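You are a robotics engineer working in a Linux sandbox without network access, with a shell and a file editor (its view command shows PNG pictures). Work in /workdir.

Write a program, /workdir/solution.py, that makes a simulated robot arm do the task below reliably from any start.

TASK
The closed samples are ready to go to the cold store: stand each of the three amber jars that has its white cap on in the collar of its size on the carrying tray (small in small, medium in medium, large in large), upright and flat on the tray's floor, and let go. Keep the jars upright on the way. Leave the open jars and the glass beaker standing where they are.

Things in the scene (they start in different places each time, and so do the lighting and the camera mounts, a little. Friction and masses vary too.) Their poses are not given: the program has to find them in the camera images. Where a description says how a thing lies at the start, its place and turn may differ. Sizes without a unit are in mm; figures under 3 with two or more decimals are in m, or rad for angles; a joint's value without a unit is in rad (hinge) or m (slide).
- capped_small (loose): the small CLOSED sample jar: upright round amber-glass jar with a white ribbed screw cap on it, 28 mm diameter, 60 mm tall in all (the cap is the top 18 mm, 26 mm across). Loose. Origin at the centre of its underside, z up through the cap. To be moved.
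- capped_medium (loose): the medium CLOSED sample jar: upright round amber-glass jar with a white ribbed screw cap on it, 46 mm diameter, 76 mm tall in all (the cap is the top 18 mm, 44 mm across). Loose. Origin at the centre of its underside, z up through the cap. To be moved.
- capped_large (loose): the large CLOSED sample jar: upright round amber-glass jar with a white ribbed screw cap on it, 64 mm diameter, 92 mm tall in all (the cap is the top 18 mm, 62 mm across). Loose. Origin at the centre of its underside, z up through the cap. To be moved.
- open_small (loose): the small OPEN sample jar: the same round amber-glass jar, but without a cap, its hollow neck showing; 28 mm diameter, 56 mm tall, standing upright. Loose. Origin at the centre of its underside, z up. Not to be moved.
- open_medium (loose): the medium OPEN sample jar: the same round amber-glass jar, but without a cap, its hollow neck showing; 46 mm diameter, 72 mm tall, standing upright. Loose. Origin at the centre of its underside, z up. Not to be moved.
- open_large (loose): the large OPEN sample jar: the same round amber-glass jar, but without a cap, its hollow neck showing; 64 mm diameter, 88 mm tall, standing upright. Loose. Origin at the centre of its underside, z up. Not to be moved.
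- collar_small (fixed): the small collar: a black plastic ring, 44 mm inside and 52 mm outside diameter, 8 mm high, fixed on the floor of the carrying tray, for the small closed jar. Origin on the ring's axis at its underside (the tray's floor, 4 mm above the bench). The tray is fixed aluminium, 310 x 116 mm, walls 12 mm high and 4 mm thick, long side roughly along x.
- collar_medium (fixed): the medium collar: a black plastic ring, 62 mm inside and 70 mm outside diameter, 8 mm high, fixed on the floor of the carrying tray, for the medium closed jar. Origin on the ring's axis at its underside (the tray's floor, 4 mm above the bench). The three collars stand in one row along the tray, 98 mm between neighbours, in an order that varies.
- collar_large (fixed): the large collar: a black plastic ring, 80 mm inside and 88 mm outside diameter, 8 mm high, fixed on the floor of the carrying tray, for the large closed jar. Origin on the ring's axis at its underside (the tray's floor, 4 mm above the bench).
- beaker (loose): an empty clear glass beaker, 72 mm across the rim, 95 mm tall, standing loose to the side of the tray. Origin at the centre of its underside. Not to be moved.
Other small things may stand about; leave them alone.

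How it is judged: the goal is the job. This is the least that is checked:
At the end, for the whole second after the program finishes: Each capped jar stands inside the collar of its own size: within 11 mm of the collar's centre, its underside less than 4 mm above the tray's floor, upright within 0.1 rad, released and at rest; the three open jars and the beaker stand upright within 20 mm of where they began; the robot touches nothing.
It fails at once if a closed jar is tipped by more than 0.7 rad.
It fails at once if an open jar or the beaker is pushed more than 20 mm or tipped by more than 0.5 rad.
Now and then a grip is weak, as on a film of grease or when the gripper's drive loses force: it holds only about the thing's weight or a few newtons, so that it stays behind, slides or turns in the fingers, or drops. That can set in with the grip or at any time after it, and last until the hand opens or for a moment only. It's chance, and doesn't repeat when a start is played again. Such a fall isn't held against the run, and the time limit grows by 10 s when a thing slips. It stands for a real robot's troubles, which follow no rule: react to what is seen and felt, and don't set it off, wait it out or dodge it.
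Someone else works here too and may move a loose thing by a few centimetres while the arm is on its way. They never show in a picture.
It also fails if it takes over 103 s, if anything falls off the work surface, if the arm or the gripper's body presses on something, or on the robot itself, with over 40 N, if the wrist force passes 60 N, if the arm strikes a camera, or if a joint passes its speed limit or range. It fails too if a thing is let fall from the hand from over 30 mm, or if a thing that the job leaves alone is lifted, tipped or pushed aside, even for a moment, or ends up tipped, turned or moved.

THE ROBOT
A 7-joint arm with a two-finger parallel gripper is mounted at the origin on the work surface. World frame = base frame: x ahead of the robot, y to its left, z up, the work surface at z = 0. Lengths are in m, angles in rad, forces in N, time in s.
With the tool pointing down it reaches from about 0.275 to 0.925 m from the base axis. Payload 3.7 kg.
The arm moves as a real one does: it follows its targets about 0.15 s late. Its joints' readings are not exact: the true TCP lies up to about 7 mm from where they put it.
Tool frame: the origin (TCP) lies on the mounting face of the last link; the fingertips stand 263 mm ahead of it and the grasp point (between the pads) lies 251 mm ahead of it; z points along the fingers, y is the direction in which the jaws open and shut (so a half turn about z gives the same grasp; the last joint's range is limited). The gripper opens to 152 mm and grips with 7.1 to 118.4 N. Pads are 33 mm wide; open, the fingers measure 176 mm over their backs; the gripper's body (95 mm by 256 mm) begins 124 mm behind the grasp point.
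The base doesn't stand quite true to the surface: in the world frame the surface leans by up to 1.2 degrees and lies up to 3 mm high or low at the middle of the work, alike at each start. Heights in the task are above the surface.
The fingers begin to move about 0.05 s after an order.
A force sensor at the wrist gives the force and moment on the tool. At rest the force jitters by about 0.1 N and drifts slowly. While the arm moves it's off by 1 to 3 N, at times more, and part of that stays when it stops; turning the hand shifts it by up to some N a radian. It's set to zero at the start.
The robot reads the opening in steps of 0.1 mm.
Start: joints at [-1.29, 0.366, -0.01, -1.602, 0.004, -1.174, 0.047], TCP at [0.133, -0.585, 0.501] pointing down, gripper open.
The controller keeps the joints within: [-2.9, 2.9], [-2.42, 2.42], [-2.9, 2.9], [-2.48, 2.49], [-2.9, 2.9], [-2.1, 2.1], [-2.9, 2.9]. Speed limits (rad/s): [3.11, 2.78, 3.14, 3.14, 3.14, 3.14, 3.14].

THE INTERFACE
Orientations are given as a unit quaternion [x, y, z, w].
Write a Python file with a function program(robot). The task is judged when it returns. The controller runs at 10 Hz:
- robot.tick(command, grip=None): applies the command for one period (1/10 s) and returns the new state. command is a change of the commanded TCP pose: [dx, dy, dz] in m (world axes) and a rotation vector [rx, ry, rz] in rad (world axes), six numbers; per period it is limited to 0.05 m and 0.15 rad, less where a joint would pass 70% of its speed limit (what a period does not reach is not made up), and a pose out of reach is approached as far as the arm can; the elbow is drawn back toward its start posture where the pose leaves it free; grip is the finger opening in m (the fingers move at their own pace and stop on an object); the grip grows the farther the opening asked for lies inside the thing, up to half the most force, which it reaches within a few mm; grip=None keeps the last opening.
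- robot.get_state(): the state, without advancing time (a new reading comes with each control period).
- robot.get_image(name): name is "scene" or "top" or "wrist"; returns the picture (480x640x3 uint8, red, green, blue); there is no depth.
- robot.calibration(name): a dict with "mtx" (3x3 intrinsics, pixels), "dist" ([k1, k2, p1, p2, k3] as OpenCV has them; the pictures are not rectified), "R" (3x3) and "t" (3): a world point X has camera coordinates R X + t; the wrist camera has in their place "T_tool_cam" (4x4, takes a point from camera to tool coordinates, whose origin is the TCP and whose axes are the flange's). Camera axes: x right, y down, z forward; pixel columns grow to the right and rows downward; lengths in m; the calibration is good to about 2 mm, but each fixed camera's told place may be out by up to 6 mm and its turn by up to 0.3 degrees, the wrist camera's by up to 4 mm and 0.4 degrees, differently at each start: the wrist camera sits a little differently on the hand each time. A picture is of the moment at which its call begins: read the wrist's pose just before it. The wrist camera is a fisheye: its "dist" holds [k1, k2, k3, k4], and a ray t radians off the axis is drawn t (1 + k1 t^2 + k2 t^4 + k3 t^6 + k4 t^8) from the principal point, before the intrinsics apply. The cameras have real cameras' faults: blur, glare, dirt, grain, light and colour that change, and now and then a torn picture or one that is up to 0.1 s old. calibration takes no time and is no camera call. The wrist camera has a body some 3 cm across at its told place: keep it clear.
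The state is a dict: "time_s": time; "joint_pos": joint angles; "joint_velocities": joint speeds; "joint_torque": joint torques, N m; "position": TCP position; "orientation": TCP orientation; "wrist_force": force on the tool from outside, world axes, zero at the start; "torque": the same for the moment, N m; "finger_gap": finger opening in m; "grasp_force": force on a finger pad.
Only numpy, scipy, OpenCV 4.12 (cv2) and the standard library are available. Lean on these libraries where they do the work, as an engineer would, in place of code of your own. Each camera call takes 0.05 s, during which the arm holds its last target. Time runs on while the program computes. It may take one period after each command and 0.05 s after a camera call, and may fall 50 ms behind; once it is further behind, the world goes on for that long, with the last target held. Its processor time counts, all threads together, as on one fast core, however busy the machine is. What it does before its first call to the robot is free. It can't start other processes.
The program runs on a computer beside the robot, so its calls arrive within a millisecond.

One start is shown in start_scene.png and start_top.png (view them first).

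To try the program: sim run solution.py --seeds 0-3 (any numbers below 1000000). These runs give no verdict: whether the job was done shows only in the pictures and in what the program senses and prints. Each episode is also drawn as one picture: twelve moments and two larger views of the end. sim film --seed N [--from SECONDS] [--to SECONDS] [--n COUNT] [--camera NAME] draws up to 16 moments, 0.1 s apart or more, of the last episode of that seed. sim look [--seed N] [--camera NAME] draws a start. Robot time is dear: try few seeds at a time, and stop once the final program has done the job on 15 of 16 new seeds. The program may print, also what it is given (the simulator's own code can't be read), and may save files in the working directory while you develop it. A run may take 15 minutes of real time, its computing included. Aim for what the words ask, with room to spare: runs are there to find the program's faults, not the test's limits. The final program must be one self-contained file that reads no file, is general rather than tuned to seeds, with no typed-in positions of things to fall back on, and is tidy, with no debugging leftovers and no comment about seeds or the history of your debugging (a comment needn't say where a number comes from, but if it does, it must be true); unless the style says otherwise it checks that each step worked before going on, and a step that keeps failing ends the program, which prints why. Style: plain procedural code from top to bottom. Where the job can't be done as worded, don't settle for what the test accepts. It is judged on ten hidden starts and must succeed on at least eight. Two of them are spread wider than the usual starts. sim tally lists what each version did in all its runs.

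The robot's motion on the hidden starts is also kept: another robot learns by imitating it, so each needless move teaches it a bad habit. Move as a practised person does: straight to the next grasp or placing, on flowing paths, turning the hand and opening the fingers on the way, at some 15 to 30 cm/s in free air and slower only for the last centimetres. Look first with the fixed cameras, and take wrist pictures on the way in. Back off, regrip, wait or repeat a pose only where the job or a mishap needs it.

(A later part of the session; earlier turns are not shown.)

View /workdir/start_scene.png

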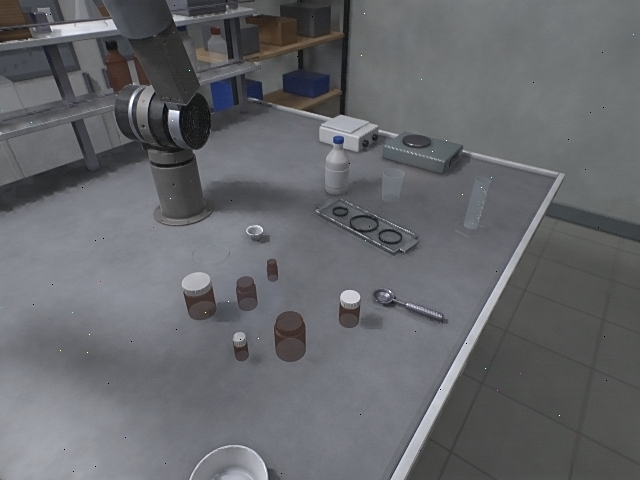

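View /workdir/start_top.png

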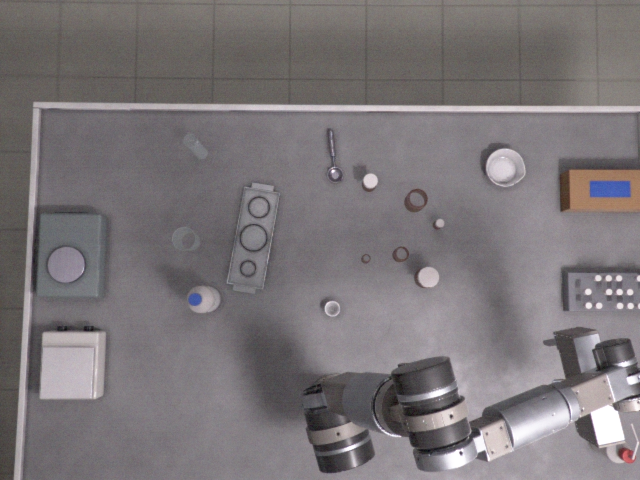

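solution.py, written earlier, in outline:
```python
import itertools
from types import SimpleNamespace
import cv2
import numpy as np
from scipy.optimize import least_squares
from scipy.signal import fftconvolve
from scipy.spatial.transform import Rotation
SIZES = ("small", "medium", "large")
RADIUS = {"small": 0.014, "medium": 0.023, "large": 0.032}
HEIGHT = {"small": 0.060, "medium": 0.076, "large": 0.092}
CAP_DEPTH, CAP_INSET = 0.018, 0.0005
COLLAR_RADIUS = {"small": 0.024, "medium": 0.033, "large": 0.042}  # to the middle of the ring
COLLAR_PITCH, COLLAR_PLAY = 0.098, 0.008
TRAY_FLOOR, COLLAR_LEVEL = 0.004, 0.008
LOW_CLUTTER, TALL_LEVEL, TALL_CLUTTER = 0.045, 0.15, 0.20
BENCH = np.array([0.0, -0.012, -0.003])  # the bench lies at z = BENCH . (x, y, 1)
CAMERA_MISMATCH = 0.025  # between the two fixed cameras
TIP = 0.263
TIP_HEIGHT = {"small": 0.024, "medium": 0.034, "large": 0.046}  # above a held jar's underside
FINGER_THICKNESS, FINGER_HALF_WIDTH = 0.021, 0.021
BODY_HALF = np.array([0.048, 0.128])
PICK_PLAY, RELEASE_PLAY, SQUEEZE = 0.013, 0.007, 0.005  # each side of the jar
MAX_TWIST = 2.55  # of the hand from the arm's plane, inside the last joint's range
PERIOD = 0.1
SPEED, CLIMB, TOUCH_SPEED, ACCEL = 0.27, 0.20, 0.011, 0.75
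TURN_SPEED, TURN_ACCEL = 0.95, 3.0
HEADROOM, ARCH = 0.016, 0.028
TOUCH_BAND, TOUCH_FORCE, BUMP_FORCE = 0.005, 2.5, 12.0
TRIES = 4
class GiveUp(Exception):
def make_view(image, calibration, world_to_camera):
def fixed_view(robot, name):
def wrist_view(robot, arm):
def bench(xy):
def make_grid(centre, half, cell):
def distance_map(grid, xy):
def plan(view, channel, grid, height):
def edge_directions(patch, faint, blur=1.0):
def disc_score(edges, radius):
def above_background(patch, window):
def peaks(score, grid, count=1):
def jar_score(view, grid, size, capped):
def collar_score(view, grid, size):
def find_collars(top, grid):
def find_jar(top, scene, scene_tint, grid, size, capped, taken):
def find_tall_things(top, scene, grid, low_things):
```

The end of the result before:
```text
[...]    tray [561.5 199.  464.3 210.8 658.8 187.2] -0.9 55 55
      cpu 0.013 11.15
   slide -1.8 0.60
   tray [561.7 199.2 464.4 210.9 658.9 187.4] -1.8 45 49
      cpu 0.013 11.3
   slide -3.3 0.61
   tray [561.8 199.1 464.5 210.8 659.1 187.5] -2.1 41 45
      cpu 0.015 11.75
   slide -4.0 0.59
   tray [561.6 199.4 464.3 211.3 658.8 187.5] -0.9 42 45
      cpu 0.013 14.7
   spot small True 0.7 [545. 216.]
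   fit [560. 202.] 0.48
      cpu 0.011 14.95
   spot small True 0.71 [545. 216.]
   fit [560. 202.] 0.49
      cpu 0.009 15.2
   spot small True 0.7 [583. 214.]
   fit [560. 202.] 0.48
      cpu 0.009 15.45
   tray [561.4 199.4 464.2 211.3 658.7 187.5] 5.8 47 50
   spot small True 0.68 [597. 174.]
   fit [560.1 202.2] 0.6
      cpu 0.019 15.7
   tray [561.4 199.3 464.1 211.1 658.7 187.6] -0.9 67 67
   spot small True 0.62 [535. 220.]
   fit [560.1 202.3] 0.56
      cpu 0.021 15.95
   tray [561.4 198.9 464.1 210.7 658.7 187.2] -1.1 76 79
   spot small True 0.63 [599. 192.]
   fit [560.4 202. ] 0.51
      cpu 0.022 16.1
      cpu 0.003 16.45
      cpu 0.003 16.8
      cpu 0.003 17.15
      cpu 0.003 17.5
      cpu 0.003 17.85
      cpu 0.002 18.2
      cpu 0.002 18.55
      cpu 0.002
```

```bash
cd /workdir; python3 - <<'E'
s=open('solution.py').read()
def rep(a,b,new):
    global s
    i=s.index(a); j=s.index(b,i) if b else len(s)
    s=s[:i]+new+s[j:]
rep("def fit_jar","def spot_jar",'''def fit_jar(view, size, guess, level, reach=0.006, cell=0.001):
    """The exact place of a capped jar near a guess, and how clear its outline is."""
    grid = make_grid(guess, reach, cell)
    bases = np.stack(np.meshgrid(grid.xs, grid.ys, level), axis=-1).reshape(-1, 3)
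    contrast = outline_contrast(view, size, bases)
    return summit(contrast, bases[:, :2]), float(contrast.max())


''')
rep("def sight_jar","def ground",'''def sight_jar(view, world, jar, reach=0.075):
    """The exact place of a capped jar on the bench or the tray, or None if it is not seen."""
    level = ground(world, jar.xy)
    spotted = spot_jar(view, world, jar, reach)
    guess = jar.xy if spotted is None else spotted
    if spotted is None and level != 0:  # a cap hardly shows against the tray, but the glass does
        guess, _ = fit_jar(view, jar.size, guess, level, 0.03, 0.002)
    xy, contrast = fit_jar(view, jar.size, guess, level)
    if DBG: print("   fit", np.round(xy * 1000, 1), round(contrast, 2)) #DBG
    return xy if spotted is not None or contrast > CLEAR_OUTLINE else None


''')
s=s.replace("= 1.1, 0.55","= 1.1, 0.42").replace("DBG = True","DBG = False")
s=s.replace("abs(slide - hold.slide) > 0.004:","slide > hold.slide + 0.0045:")
s=s.replace('''    weights = np.clip(values - 0.88 * values.max(), 0, None) + 1e-12
''','''    close = np.linalg.norm((places - places[values.argmax()]).reshape(len(values), -1), axis=1) < 0.005
    weights = (np.clip(values - 0.88 * values.max(), 0, None) + 1e-12) * close
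''')
open('solution.py','w').write(s)
s=open('rec.py').read()
i=s.index("        k=len")
s=s[:i]+'''        k=len(_os.listdir('logs')); _os.mkdir('logs/%d'%k)
        _pk.dump({n:robot.calibration(n) for n in('top','scene','wrist')},open('logs/%d/cal.pkl'%k,'wb'))
        for i in range(0,len(r.log),60): _pk.dump(r.log[i:i+60],open('logs/%d/l%04d.pkl'%(k,i),'wb'))
        print('log',k,'end %.1f'%r.last['time_s'])
'''
open('rec.py','w').write(s)
E
rm logs/0.pkl; cat > run.sh <<'E'
cat solution.py rec.py > dev.py; sim run dev.py --seeds $1
E
df -h . | tail -1; sh run.sh 0
```

```text
/dev/vda        252G  1.9G   80G   3% /
seed 0: ran (26.94 s, 0.09 s of it while the program computed)
  peaks (forces smoothed over 0.04 s; joint_speed as a share of its limit): {'wrist_N': 33.97, 'joint_speed': 0.43}
  printed:
    True large [1.94, 1.07, 1.01] [ 0.543 -0.165] 1.36
    True medium [1.95, 1.38, 1.37] [ 0.444 -0.186] 1.38
    True small [1.95, 1.5, 1.3] [ 0.387 -0.213] 1.38
    False large [2.12, 1.59, 1.57] [ 0.675 -0.282] 1.52
    False medium [2.08, 1.51, 1.36] [ 0.603 -0.012] 1.37
    False small [2.09, 1.51, 1.26] [ 0.501 -0.096] 1.16
    grasp small t 3.4 [ 379. -211.] [ -0.3   0.9 288.4] 0.68 [ 7.2 -4.3 16.1] -2.5
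    touch small t 8.0 [531. 255.  29.] above -1.9 rise 2.3 slide 0.0 [-1.   0.1  7.2] -2.05
    seated small [-2.4 -2.5]
    grasp medium t 11.8 [ 438. -184.] [ -0.5   0.9 298.7] 0.77 [ 3.3 -3.4 11.7] -2.2
    touch medium t 16.3 [438. 283.  40.] above -0.7 rise 2.4 slide 0.0 [-3.9  1.8 36.3] -1.95
    seated medium [-0.6 -1.7]
    grasp large t 20.2 [ 532. -166.] [ -2.    0.4 309.7] 0.71 [ 1.9 -1.2  7.5] -1.7
    touch large t 24.6 [624. 226.  51.] above -1.2 rise 4.0 slide 0.0 [-0.7  1.   7.5] -1.7
    seated large [ 0.8 -1.9]
    [False, False, False]
    all three jars stand in their collars
    log 0 end 25.6
seed 0 drawn, picture: /workdir/pics/film_14_0.png
1 run
```

View /workdir/pics/film_14_0.png

```bash
cd /workdir; cat > lg.py <<'E'
import pickle,glob,numpy as np,cv2,sys
import solution as S
def load(k):
    log=[]
    for f in sorted(glob.glob('logs/%s/l*.pkl'%k)): log+=pickle.load(open(f,'rb'))
    return pickle.load(open('logs/%s/cal.pkl'%k,'rb')),log
def table(log,a,b):
    for l in log:
        s=l[3]
        if a<=s['time_s']<=b:
            if l[0]=='tick': print('%.2f'%s['time_s'],np.round(l[1][:3]*1000,1),'%.2f'%l[1][5],np.round(S.fingertips(s)*1000,1),'%.1f %.0f'%(s['finger_gap']*1000,s['grasp_force']),np.round(s['wrist_force'],1))
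def sheet(log,a,b,n=12,box=(150,320,220,460)):
    W=[l for l in log if l[0]=='img' and l[1]=='wrist' and a<=l[3]['time_s']<=b]
    W=[W[i] for i in np.unique(np.linspace(0,len(W)-1,n).round().astype(int))];ims=[]
    for l in W:
        im=cv2.resize(l[2][box[0]:box[1],box[2]:box[3],::-1],(480,340),interpolation=cv2.INTER_CUBIC);cv2.putText(im,'%.2f'%l[3]['time_s'],(5,20),0,.6,(0,255,255));ims.append(im)
    while len(ims)%3: ims.append(ims[0]*0)
    cv2.imwrite('m.png',np.vstack([np.hstack(ims[i:i+3]) for i in range(0,len(ims),3)]))
def plot(log):
    T=[l[3] for l in log if l[0]=='tick'];t=np.array([s['time_s'] for s in T]);P=np.array([S.fingertips(s) for s in T])
    v=np.linalg.norm(np.diff(P,axis=0),axis=1)/np.diff(t);im=np.full((760,1400,3),255,np.uint8);k=1380/t[-1]
    def pl(x,y,c): cv2.polylines(im,[np.c_[x,y].astype(np.int32)],False,c,1,cv2.LINE_AA)
    for y in(0,.1,.2,.3): pl([0,1400],[400-y*1100]*2,(200,200,200))
    pl(t[1:]*k,400-v*1100,(0,0,255));pl(t*k,400-P[:,2]*1100,(255,0,0));pl(t*k,400-np.array([s['finger_gap'] for s in T])*1100,(0,150,0))
    pl(700+P[:,1]*1100,740-P[:,2]*1100,(0,0,0));cv2.imwrite('m2.png',im)
E
python3 -c "
from lg import *
c,l=load(0);table(l,0,17);sheet(l,22.5,27);plot(l)"
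```

View /workdir/m.png

View /workdir/m2.png

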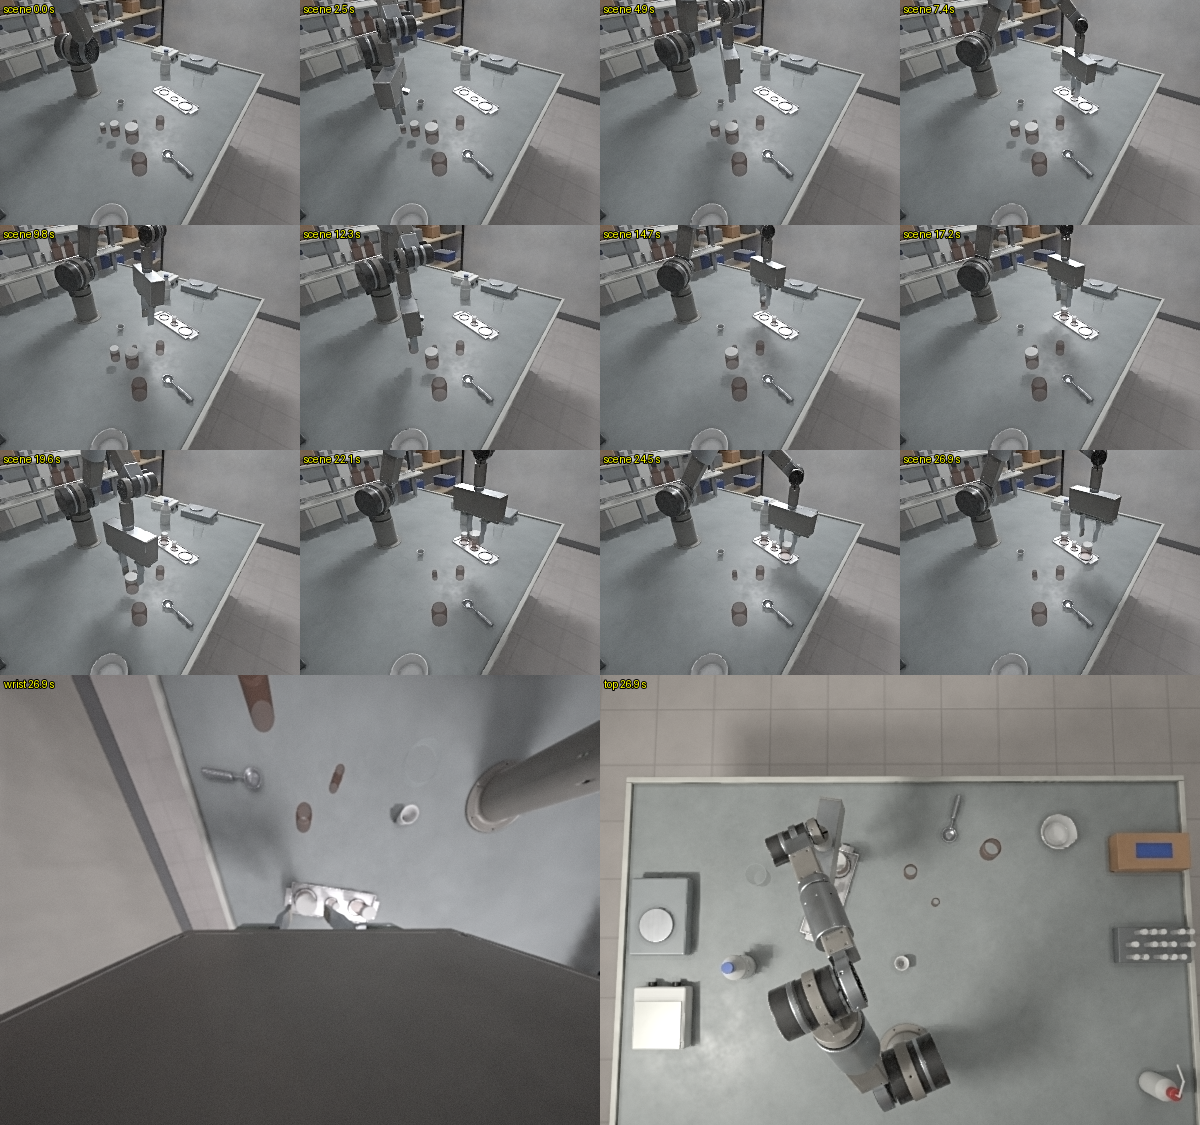

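```text
0.49 [ 4.6 10.8 -2.5] -0.03 [ 132.6 -587.5  233.7] 147.6 0 [-1.5  1.1 -1.3]
0.59 [ 9.4 14.5 -5. ] -0.06 [ 136.4 -586.7  233.4] 128.0 0 [-1.2 -1.7 -0.5]
0.69 [14.1 21.8 -7.5] -0.07 [ 142.7 -575.6  230.2] 105.7 0 [-1.8 -0.9  0.3]
0.79 [14.6 22.6 -7.7] -0.07 [ 153.3 -558.1  224.6] 83.2 0 [-0.5 -0.3 -0.8]
0.89 [14.6 22.6 -7.7] -0.07 [ 167.9 -536.6  217.8] 61.3 0 [ 0.6 -1.3 -1.4]
0.99 [14.6 22.6 -7.7] -0.07 [ 183.  -514.1  210.7] 54.9 0 [ 1.5 -0.1 -0.7]
1.09 [14.6 22.6 -7.7] -0.07 [ 198.  -491.4  203.3] 54.1 0 [ 1.7 -0.7 -0.1]
1.19 [14.6 22.6 -7.7] -0.07 [ 212.9 -468.8  195.8] 54.0 0 [ 2.7 -1.1 -0.2]
1.29 [14.6 22.6 -7.7] -0.07 [ 227.8 -446.1  188.4] 54.0 0 [ 1.5 -2.  -0.2]
1.39 [14.6 22.6 -7.7] -0.07 [ 242.8 -423.3  180.9] 54.0 0 [ 3.  -0.5 -0.6]
1.49 [14.6 22.6 -7.7] -0.07 [ 257.9 -400.4  173.4] 54.0 0 [ 3.9 -1.2  0.1]
1.59 [14.6 22.6 -7.7] -0.07 [ 273.1 -377.4  165.8] 54.0 0 [ 3.3 -1.3  0.6]
1.69 [14.6 22.6 -7.7] -0.07 [ 288.  -354.5  158.3] 54.0 0 [ 4.1 -3.1 -0.7]
1.79 [14.6 22.6 -7.7] -0.07 [ 302.5 -331.8  150.8] 54.0 0 [ 3.2 -2.5 -0.6]
1.89 [14.6 22.6 -7.7] -0.07 [ 316.9 -309.4  143.9] 54.0 0 [ 5.9 -3.3  0.1]
2.04 [ 20.9  32.4 -11.8] -0.08 [ 335.9 -280.7  136.7] 54.0 0 [ 4.6 -4.9  0.2]
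2.19 [ 13.6  21.  -11.5] -0.03 [ 356.5 -250.8  127.4] 54.0 0 [ 4.2 -4.1  0.3]
2.34 [  8.1   7.3 -11.6] 0.00 [ 371.7 -227.5  116. ] 54.0 0 [ 5.6 -2.8  0.1]
2.49 [  0.6  -0.3 -28.8] 0.00 [ 381.  -217.1  102.6] 54.0 0 [ 4.8 -3.8  1.8]
2.64 [ -0.3  -1.7 -27.7] 0.00 [ 382.2 -215.8   76.2] 54.0 0 [ 4.5 -4.5  0.4]
2.74 [ -0.   -0.1 -10.6] 0.00 [ 383.1 -216.3   56.3] 54.0 0 [ 5.9 -4.  -2.1]
2.84 [-0.  -0.  -4.1] 0.00 [ 381.9 -215.1   39.5] 54.0 0 [ 4.8 -5.1 -1.8]
2.94 [-0. -0.  0.] 0.00 [ 381.2 -214.    30.6] 54.0 0 [ 5.9 -4.3 -1.2]
3.04 [-0. -0.  0.] 0.00 [ 380.7 -213.    27.4] 54.0 0 [ 4.9 -4.5 -0.3]
3.14 [-0. -0.  0.] 0.00 [ 380.8 -212.4   26.6] 54.0 0 [ 5.4 -4.8 -0.2]
3.24 [0. 0. 0.] 0.00 [ 380.7 -211.8   26. ] 49.1 0 [ 5.5 -4.4 -0.3]
3.34 [0. 0. 0.] 0.00 [ 379.9 -211.9   25.5] 29.5 0 [ 5.1 -5.  -0.4]
3.44 [0. 0. 0.] 0.00 [ 379.3 -212.1   25.4] 26.8 59 [ 7.2 -4.3 16.1]
3.59 [ 0.   0.2 20.2] 0.00 [ 378.8 -212.1   25.4] 26.8 59 [ 7.4 -5.6  5.6]
3.69 [ 0.   0.2 20. ] 0.00 [ 371.7 -208.4   31. ] 26.8 59 [ 3.2 -4.5 -3.3]
3.84 [ 0.   0.4 30. ] 0.00 [ 372.6 -207.7   54.8] 26.8 59 [ 6.  -5.1 -1.4]
3.94 [ 0.   0.2 20. ] 0.00 [ 372.7 -206.4   74.8] 26.8 59 [ 4.2 -3.6 -2.3]
4.04 [ 2.8  8.6 18.3] 0.03 [ 374.2 -206.5   97.2] 26.8 59 [ 4.8 -6.   0.8]
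4.19 [ 9.9 29.6 17.5] 0.04 [ 376.9 -200.6  122.9] 26.8 59 [ 5.3 -8.  -0.2]
4.29 [ 7.8 23.2  3.5] 0.02 [ 380.8 -184.9  135.6] 26.8 59 [ 3.5 -5.9  0.4]
4.39 [ 8.6 25.6 -2.3] 0.02 [ 389.9 -161.7  144.5] 26.8 59 [ 3.7 -3.7  0.5]
4.54 [12.9 38.3 -3.5] 0.04 [ 403.8 -129.3  147.5] 26.8 59 [ 5.2 -5.1 -1.1]
4.64 [ 8.6 25.6 -2.3] 0.02 [ 413.1 -104.1  147.5] 26.8 59 [ 6.5 -4.6 -0.7]
4.74 [ 8.6 25.5 -3.4] 0.02 [421.4 -75.2 147.2] 26.8 59 [ 5.6 -4.3  0.5]
4.89 [12.9 38.3 -5.1] 0.04 [429.2 -40.6 142.8] 26.8 59 [ 3.3 -5.4 -0.5]
4.99 [ 8.6 25.5 -4.6] 0.02 [437.8 -15.8 139.6] 26.8 59 [ 5.9 -4.2 -0. ]
5.09 [ 8.6 25.5 -4.6] 0.02 [447.9  12.7 135.5] 26.8 59 [ 4.  -2.7 -1.9]
5.24 [12.9 38.3 -6.9] 0.04 [459.   47.1 129.4] 26.8 59 [ 3.8 -5.8 -0.4]
5.34 [ 8.6 25.5 -4.6] 0.02 [468.6  71.9 125.7] 26.8 59 [ 4.3 -3.7  0.2]
5.44 [ 8.6 25.5 -4.6] 0.02 [478.7 100.5 120.7] 26.8 59 [ 3.8 -2.4 -0.1]
5.59 [12.9 38.3 -4.3] 0.04 [491.5 135.5 114.6] 26.8 59 [ 1.1 -4.2 -0.5]
5.69 [ 8.6 25.5 -4.8] 0.02 [504.6 162.4 113. ] 26.8 59 [ 5.1 -2.7  1.8]
5.79 [ 7.5 22.2 -5.1] 0.02 [514.5 191.6 108.8] 26.8 59 [ 4.7 -2.8  0.5]
5.94 [ 7.8 23.  -7.6] 0.00 [524.1 223.3 101.8] 26.8 59 [ 4.  -2.4 -0.5]
6.09 [ 3.1  9.2 -7.7] 0.00 [533.5 247.2  96.3] 26.8 59 [ 4.8 -0.4 -0.6]
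6.24 [ 0.  -0.  -1.6] 0.00 [535.3 260.5  89.2] 26.8 59 [ 3.5 -1.4 -1.2]
6.39 [ 0.  0. -0.] 0.00 [535.2 262.9  87. ] 26.8 59 [ 3.6 -1.9 -0.7]
6.54 [-7.3 -6.9  0.1] 0.00 [538.3 260.7  87.7] 26.8 59 [ 2.8 -2.4 -0.8]
6.69 [ -1.4  -1.6 -18.5] 0.00 [537.  257.4  84.6] 26.8 59 [ 4.5 -2.2  0.2]
6.84 [  1.4   1.  -15.4] 0.00 [533.9 254.8  74.8] 26.8 59 [ 3.3 -3.   1. ]
6.99 [-0.1 -0.1 -9.3] 0.00 [532.5 255.1  57.7] 26.8 59 [ 3.9 -2.3 -0.7]
7.14 [-0.2  0.1 -5.6] 0.00 [531.1 254.8  45.3] 26.8 59 [ 3.4 -1.9 -0.1]
7.24 [-0.  -0.  -2.3] 0.00 [531.2 255.   40.7] 26.8 59 [ 4.2 -1.7 -1.2]
7.34 [-0.  -0.  -1.6] 0.00 [531.  255.   37.4] 26.8 59 [ 4.2 -2.6 -0.8]
7.44 [-0.  -0.  -1.2] 0.00 [531.1 255.   35.4] 26.8 59 [ 3.6 -2.  -0.8]
7.54 [-0.  -0.  -1.1] 0.00 [530.8 254.9  33.9] 26.8 59 [ 4.2 -1.6 -0.5]
7.64 [-0.  -0.  -1.1] 0.00 [530.5 254.7  32.6] 26.8 59 [ 4.  -2.  -0.6]
7.74 [-0.  -0.  -1.1] 0.00 [530.2 254.5  31.3] 26.8 59 [ 3.9 -1.8 -0.5]
7.84 [-0.  -0.  -1.1] 0.00 [529.9 254.4  30. ] 26.8 59 [ 4.1 -2.  -0.4]
7.94 [-0.  -0.  -1.1] 0.00 [529.6 254.2  28.7] 26.8 59 [ 3.9 -1.8 -0.3]
8.04 [-0.  -0.  -1.1] 0.00 [529.3 254.1  27.5] 26.8 59 [ 3.  -1.7  6.7]
8.14 [-1.8 -1.3  1.6] 0.00 [529.1 253.9  27. ] 31.7 0 [ 2.5 -2.7 -0.2]
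8.24 [0. 0. 0.] 0.00 [529.  253.7  27. ] 40.7 0 [ 2.8 -2.7 -0.4]
8.34 [0.  0.1 8. ] 0.00 [528.6 253.4  27.1] 41.8 0 [ 3.7 -2.1  0.8]
8.49 [ 0.   0.4 30. ] 0.00 [524.9 251.6  29.5] 42.0 0 [ 3.3 -2.2 -3.8]
8.59 [ 0.   0.2 20. ] 0.00 [523.9 251.   46.9] 42.0 0 [ 3.4 -2.6 -2.2]
8.69 [ 0.   0.2 20. ] 0.00 [526.3 252.2  70.7] 42.0 0 [ 3.7 -2.5  0.3]
8.79 [-1.9 -8.4 18.5] -0.01 [526.9 252.1  92. ] 46.9 0 [ 5.2 -1.3  0.4]
8.89 [ -3.6 -16.4  14.6] -0.01 [524.9 248.8 110.6] 65.6 0 [ 3.9 -1.9  0.4]
8.99 [ -4.6 -21.1   7. ] -0.01 [522.4 239.5 127.6] 71.2 0 [ 1.9 -1.7  1.1]
9.09 [ -5.5 -25.7  -0.7] -0.01 [524.3 222.4 142. ] 71.9 0 [ 4.2 -1.2  3.3]
9.19 [ -5.7 -26.4  -1.9] -0.01 [518.1 195.8 145.9] 71.9 0 [ 4.5 -3.4  0.7]
9.29 [ -5.7 -26.4  -1.9] -0.01 [510.4 168.  144.8] 72.0 0 [ 4.4 -2.7 -0.7]
9.39 [ -5.7 -26.4  -1.9] -0.01 [504.9 141.5 142.7] 72.0 0 [ 2.7 -2.7  0.7]
9.49 [ -5.7 -26.4  -1. ] -0.01 [499.2 115.  140.4] 72.0 0 [ 2.8 -2.2  0.3]
9.59 [ -5.7 -26.4   0.3] -0.01 [493.5  88.6 138.8] 72.0 0 [ 5.5 -2.9  0.6]
9.69 [ -5.7 -26.4   0.3] -0.01 [487.9  62.2 138.1] 72.0 0 [ 4.7 -2.7 -0.3]
9.79 [ -5.7 -26.4   0.3] -0.01 [482.4  35.9 138. ] 72.0 0 [ 3.4 -1.9  0.1]
9.89 [ -5.7 -26.4   0.3] -0.01 [476.8   9.5 138.1] 72.0 0 [ 2.7 -2.6 -0.4]
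9.99 [ -5.7 -26.4   0.3] -0.01 [471.2 -16.9 138.1] 72.0 0 [ 3.  -0.9 -1.1]
10.09 [ -5.7 -26.4   0.3] -0.01 [465.6 -43.2 138.1] 72.0 0 [ 4.8 -2.6  0.1]
10.19 [ -5.7 -26.4  -3.4] -0.01 [460.  -69.5 137.9] 72.0 0 [ 3.6 -1.2  0.6]
10.34 [ -8.1 -38.1  -6.9] -0.01 [ 453.3 -104.6  137.1] 72.0 0 [ 3.9 -1.8 -0.8]
10.49 [ -3.  -27.3  -6.1] 0.00 [ 446.8 -140.   133.1] 72.0 0 [ 4.5 -4.1  0.6]
10.64 [ -1.5 -13.9  -7.1] 0.00 [ 438.2 -167.7  124.5] 72.0 0 [ 4.2 -5.5  0.1]
10.79 [ -0.9  -3.  -24.2] 0.00 [ 436.2 -184.3  115.5] 72.0 0 [ 1.1 -4.2  1.7]
10.94 [ -0.1   4.7 -30.1] 0.00 [ 440.6 -194.3   96.1] 72.0 0 [ 4.4 -4.9  1.2]
11.09 [ -0.1  -0.1 -19.1] 0.00 [ 439.4 -191.1   67.5] 72.0 0 [ 4.  -3.5 -0.8]
11.19 [-0. -0. -4.] 0.00 [ 439.6 -190.1   51.9] 72.0 0 [ 3.7 -2.4 -1.9]
11.29 [-0.  0. -0.] 0.00 [ 438.6 -189.    41.5] 72.0 0 [ 3.6 -3.5 -1.6]
11.39 [-0.  0. -0.] 0.00 [ 438.1 -187.5   37.4] 72.0 0 [ 4.  -3.  -0.6]
11.49 [-0.  0. -0.] 0.00 [ 438.4 -186.7   36.6] 72.0 0 [ 4.1 -2.8 -0.6]
11.59 [0. 0. 0.] 0.00 [ 438.5 -185.9   36.1] 67.1 0 [ 4.2 -2.7  0.1]
11.69 [0. 0. 0.] 0.00 [ 438.3 -185.3   35.8] 47.5 0 [ 1.6 -1.5  1.7]
11.79 [0. 0. 0.] 0.00 [ 438.4 -185.2   35.7] 45.1 59 [ 3.3 -3.4 11.7]
11.94 [ 0.   0.2 20.2] 0.00 [ 438.5 -185.2   35.7] 45.1 59 [ 4.6 -3.6 16.2]
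12.04 [ 0.   0.2 20. ] 0.00 [ 431.6 -182.5   40.4] 45.1 59 [ 2.4 -3.  -4.7]
12.19 [ 0.   0.4 30. ] 0.00 [ 431.5 -182.    63.3] 45.1 59 [ 5.  -3.8 -2.9]
12.29 [ 0.   0.2 20. ] 0.00 [ 431.3 -182.    83.5] 45.1 59 [ 4.  -2.5 -2.5]
12.39 [ 0.   0.2 20. ] 0.00 [ 432.5 -182.5  106.1] 45.1 59 [ 3.5 -2.4 -1.9]
12.54 [-0.  20.  25.1] 0.02 [ 433.6 -182.   133.3] 45.1 59 [ 5.2 -4.5 -1.6]
12.64 [-0.  19.4 10.1] 0.01 [ 431.3 -173.1  150.2] 45.1 59 [ 3.  -4.2 -0.6]
12.74 [-0.1 24.1  2.4] 0.01 [ 431.7 -157.   165.6] 45.1 59 [ 1.9 -4.2 -0.1]
12.89 [-0.1 40.5 -3.9] 0.02 [ 439.2 -128.8  178.1] 45.1 59 [ 5.  -6.2  0.1]
12.99 [-0.1 26.9 -4.6] 0.01 [ 437.5 -101.6  177.1] 45.1 59 [ 4.2 -4.6 -1. ]
13.09 [-0.1 26.9 -4.6] 0.01 [435.9 -70.8 173.5] 45.1 59 [ 4.5 -1.6 -1.7]
13.24 [-0.1 40.4 -6.9] 0.02 [435.8 -34.  168.1] 45.1 59 [ 3.5 -4.2 -1.6]
13.34 [-0.1 26.9 -4.6] 0.01 [436.4  -7.1 164.3] 45.1 59 [ 4.8 -3.2 -1.5]
13.44 [-0.1 26.9 -4.6] 0.01 [437.   23.4 161.6] 45.1 59 [ 3.  -0.6 -0.9]
13.59 [-0.1 40.4 -6.9] 0.02 [437.5  60.3 157.8] 45.1 59 [ 3.8 -4.2 -1.8]
13.69 [-0.1 26.9 -4.6] 0.01 [437.   86.9 153. ] 45.1 59 [ 4.5 -1.8 -0.9]
13.79 [-0.1 26.9 -4.6] 0.01 [433.1 116.  146.1] 45.1 59 [ 2.3 -3.2 -1. ]
13.94 [-0.1 40.5 -4.3] 0.02 [430.5 151.4 139.1] 45.1 59 [ 1.9 -3.9 -1.8]
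14.04 [-0.1 26.9 -5. ] 0.01 [431.7 178.  136.5] 45.1 59 [ 3.4 -1.8 -0.8]
14.14 [-0.1 22.3 -5.1] 0.01 [432.3 208.3 132.5] 45.1 59 [ 3.6  0.4 -1.8]
14.29 [-0.1 22.6 -7.6] 0.00 [432.1 240.6 125.8] 45.1 59 [ 2.9 -1.6 -1.3]
14.44 [-0.   7.6 -7.8] 0.00 [434.7 265.3 120.2] 45.1 59 [ 3.5 -0.  -2.3]
14.59 [-0.  -0.  -0.5] 0.00 [434.6 278.9 113.4] 45.1 59 [ 3.5 -0.7 -2.6]
14.74 [-0.  0. -0.] 0.00 [434.5 283.  112. ] 45.1 59 [ 3.  -1.2 -2. ]
14.89 [  0.6   0.8 -20.2] 0.00 [437.3 282.  112. ] 45.1 59 [ 1.7 -3.5  0.3]
15.04 [  0.4   0.2 -20.8] 0.00 [443.3 286.3  98.2] 45.1 59 [ 3.3 -1.3  0.3]
15.19 [  0.   -0.2 -12.5] 0.00 [440.6 284.9  75.8] 45.1 59 [ 3.9 -1.4 -1.5]
15.34 [-0.1  0.  -7.5] 0.00 [438.8 283.2  61. ] 45.1 59 [ 2.5 -2.1 -2.6]
15.49 [-0.  -0.1 -4.5] 0.00 [438.6 282.6  53. ] 45.1 59 [ 2.7 -1.9 -1.4]
15.59 [-0.  -0.  -1.8] 0.00 [438.5 282.7  49.4] 45.1 59 [ 3.5 -2.1 -1.4]
15.69 [-0.  -0.  -1.3] 0.00 [438.  282.8  46.7] 45.1 59 [ 3.6 -1.8 -1.9]
15.79 [-0.  -0.  -1.1] 0.00 [437.8 282.8  44.8] 45.1 59 [ 3.9 -1.4 -1.7]
15.89 [-0.  -0.  -1.1] 0.00 [437.6 282.7  43.5] 45.1 59 [ 3.5 -1.5 -1.4]
15.99 [-0.  -0.  -1.1] 0.00 [437.4 282.7  42.3] 45.1 59 [ 3.  -1.4 -1.3]
16.09 [-0.  -0.  -1.1] 0.00 [437.2 282.6  41.1] 45.1 59 [ 3.4 -1.4 -1.2]
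16.19 [-0.  -0.  -1.1] 0.00 [437.  282.5  39.8] 45.1 59 [ 3.7 -1.5 -1.5]
16.29 [-0.  -0.  -1.1] 0.00 [437.  282.4  39. ] 45.1 59 [-0.4  0.4 34.8]
16.39 [-0.6 -0.8  2.5] 0.00 [436.8 282.3  38.6] 49.9 0 [ 2.7 -2.1  0.9]
16.49 [0. 0. 0.] 0.00 [436.4 281.8  38.4] 58.7 0 [ 2.6 -2.3 -0.6]
16.59 [0.  0.1 8. ] 0.00 [436.2 281.5  38.5] 59.8 0 [ 3.3 -1.6 -0.2]
16.74 [ 0.   0.4 30. ] 0.00 [431.5 278.   41.3] 60.0 0 [ 2.7 -1.8 -4. ]
16.84 [ 0.   0.2 20. ] 0.00 [431.3 278.   58.7] 60.0 0 [ 4.1 -1.7 -1.2]
16.94 [ 1.9 -8.5 19. ] 0.01 [433.5 279.   82.1] 64.9 0 [ 4. -2.  0.]
```

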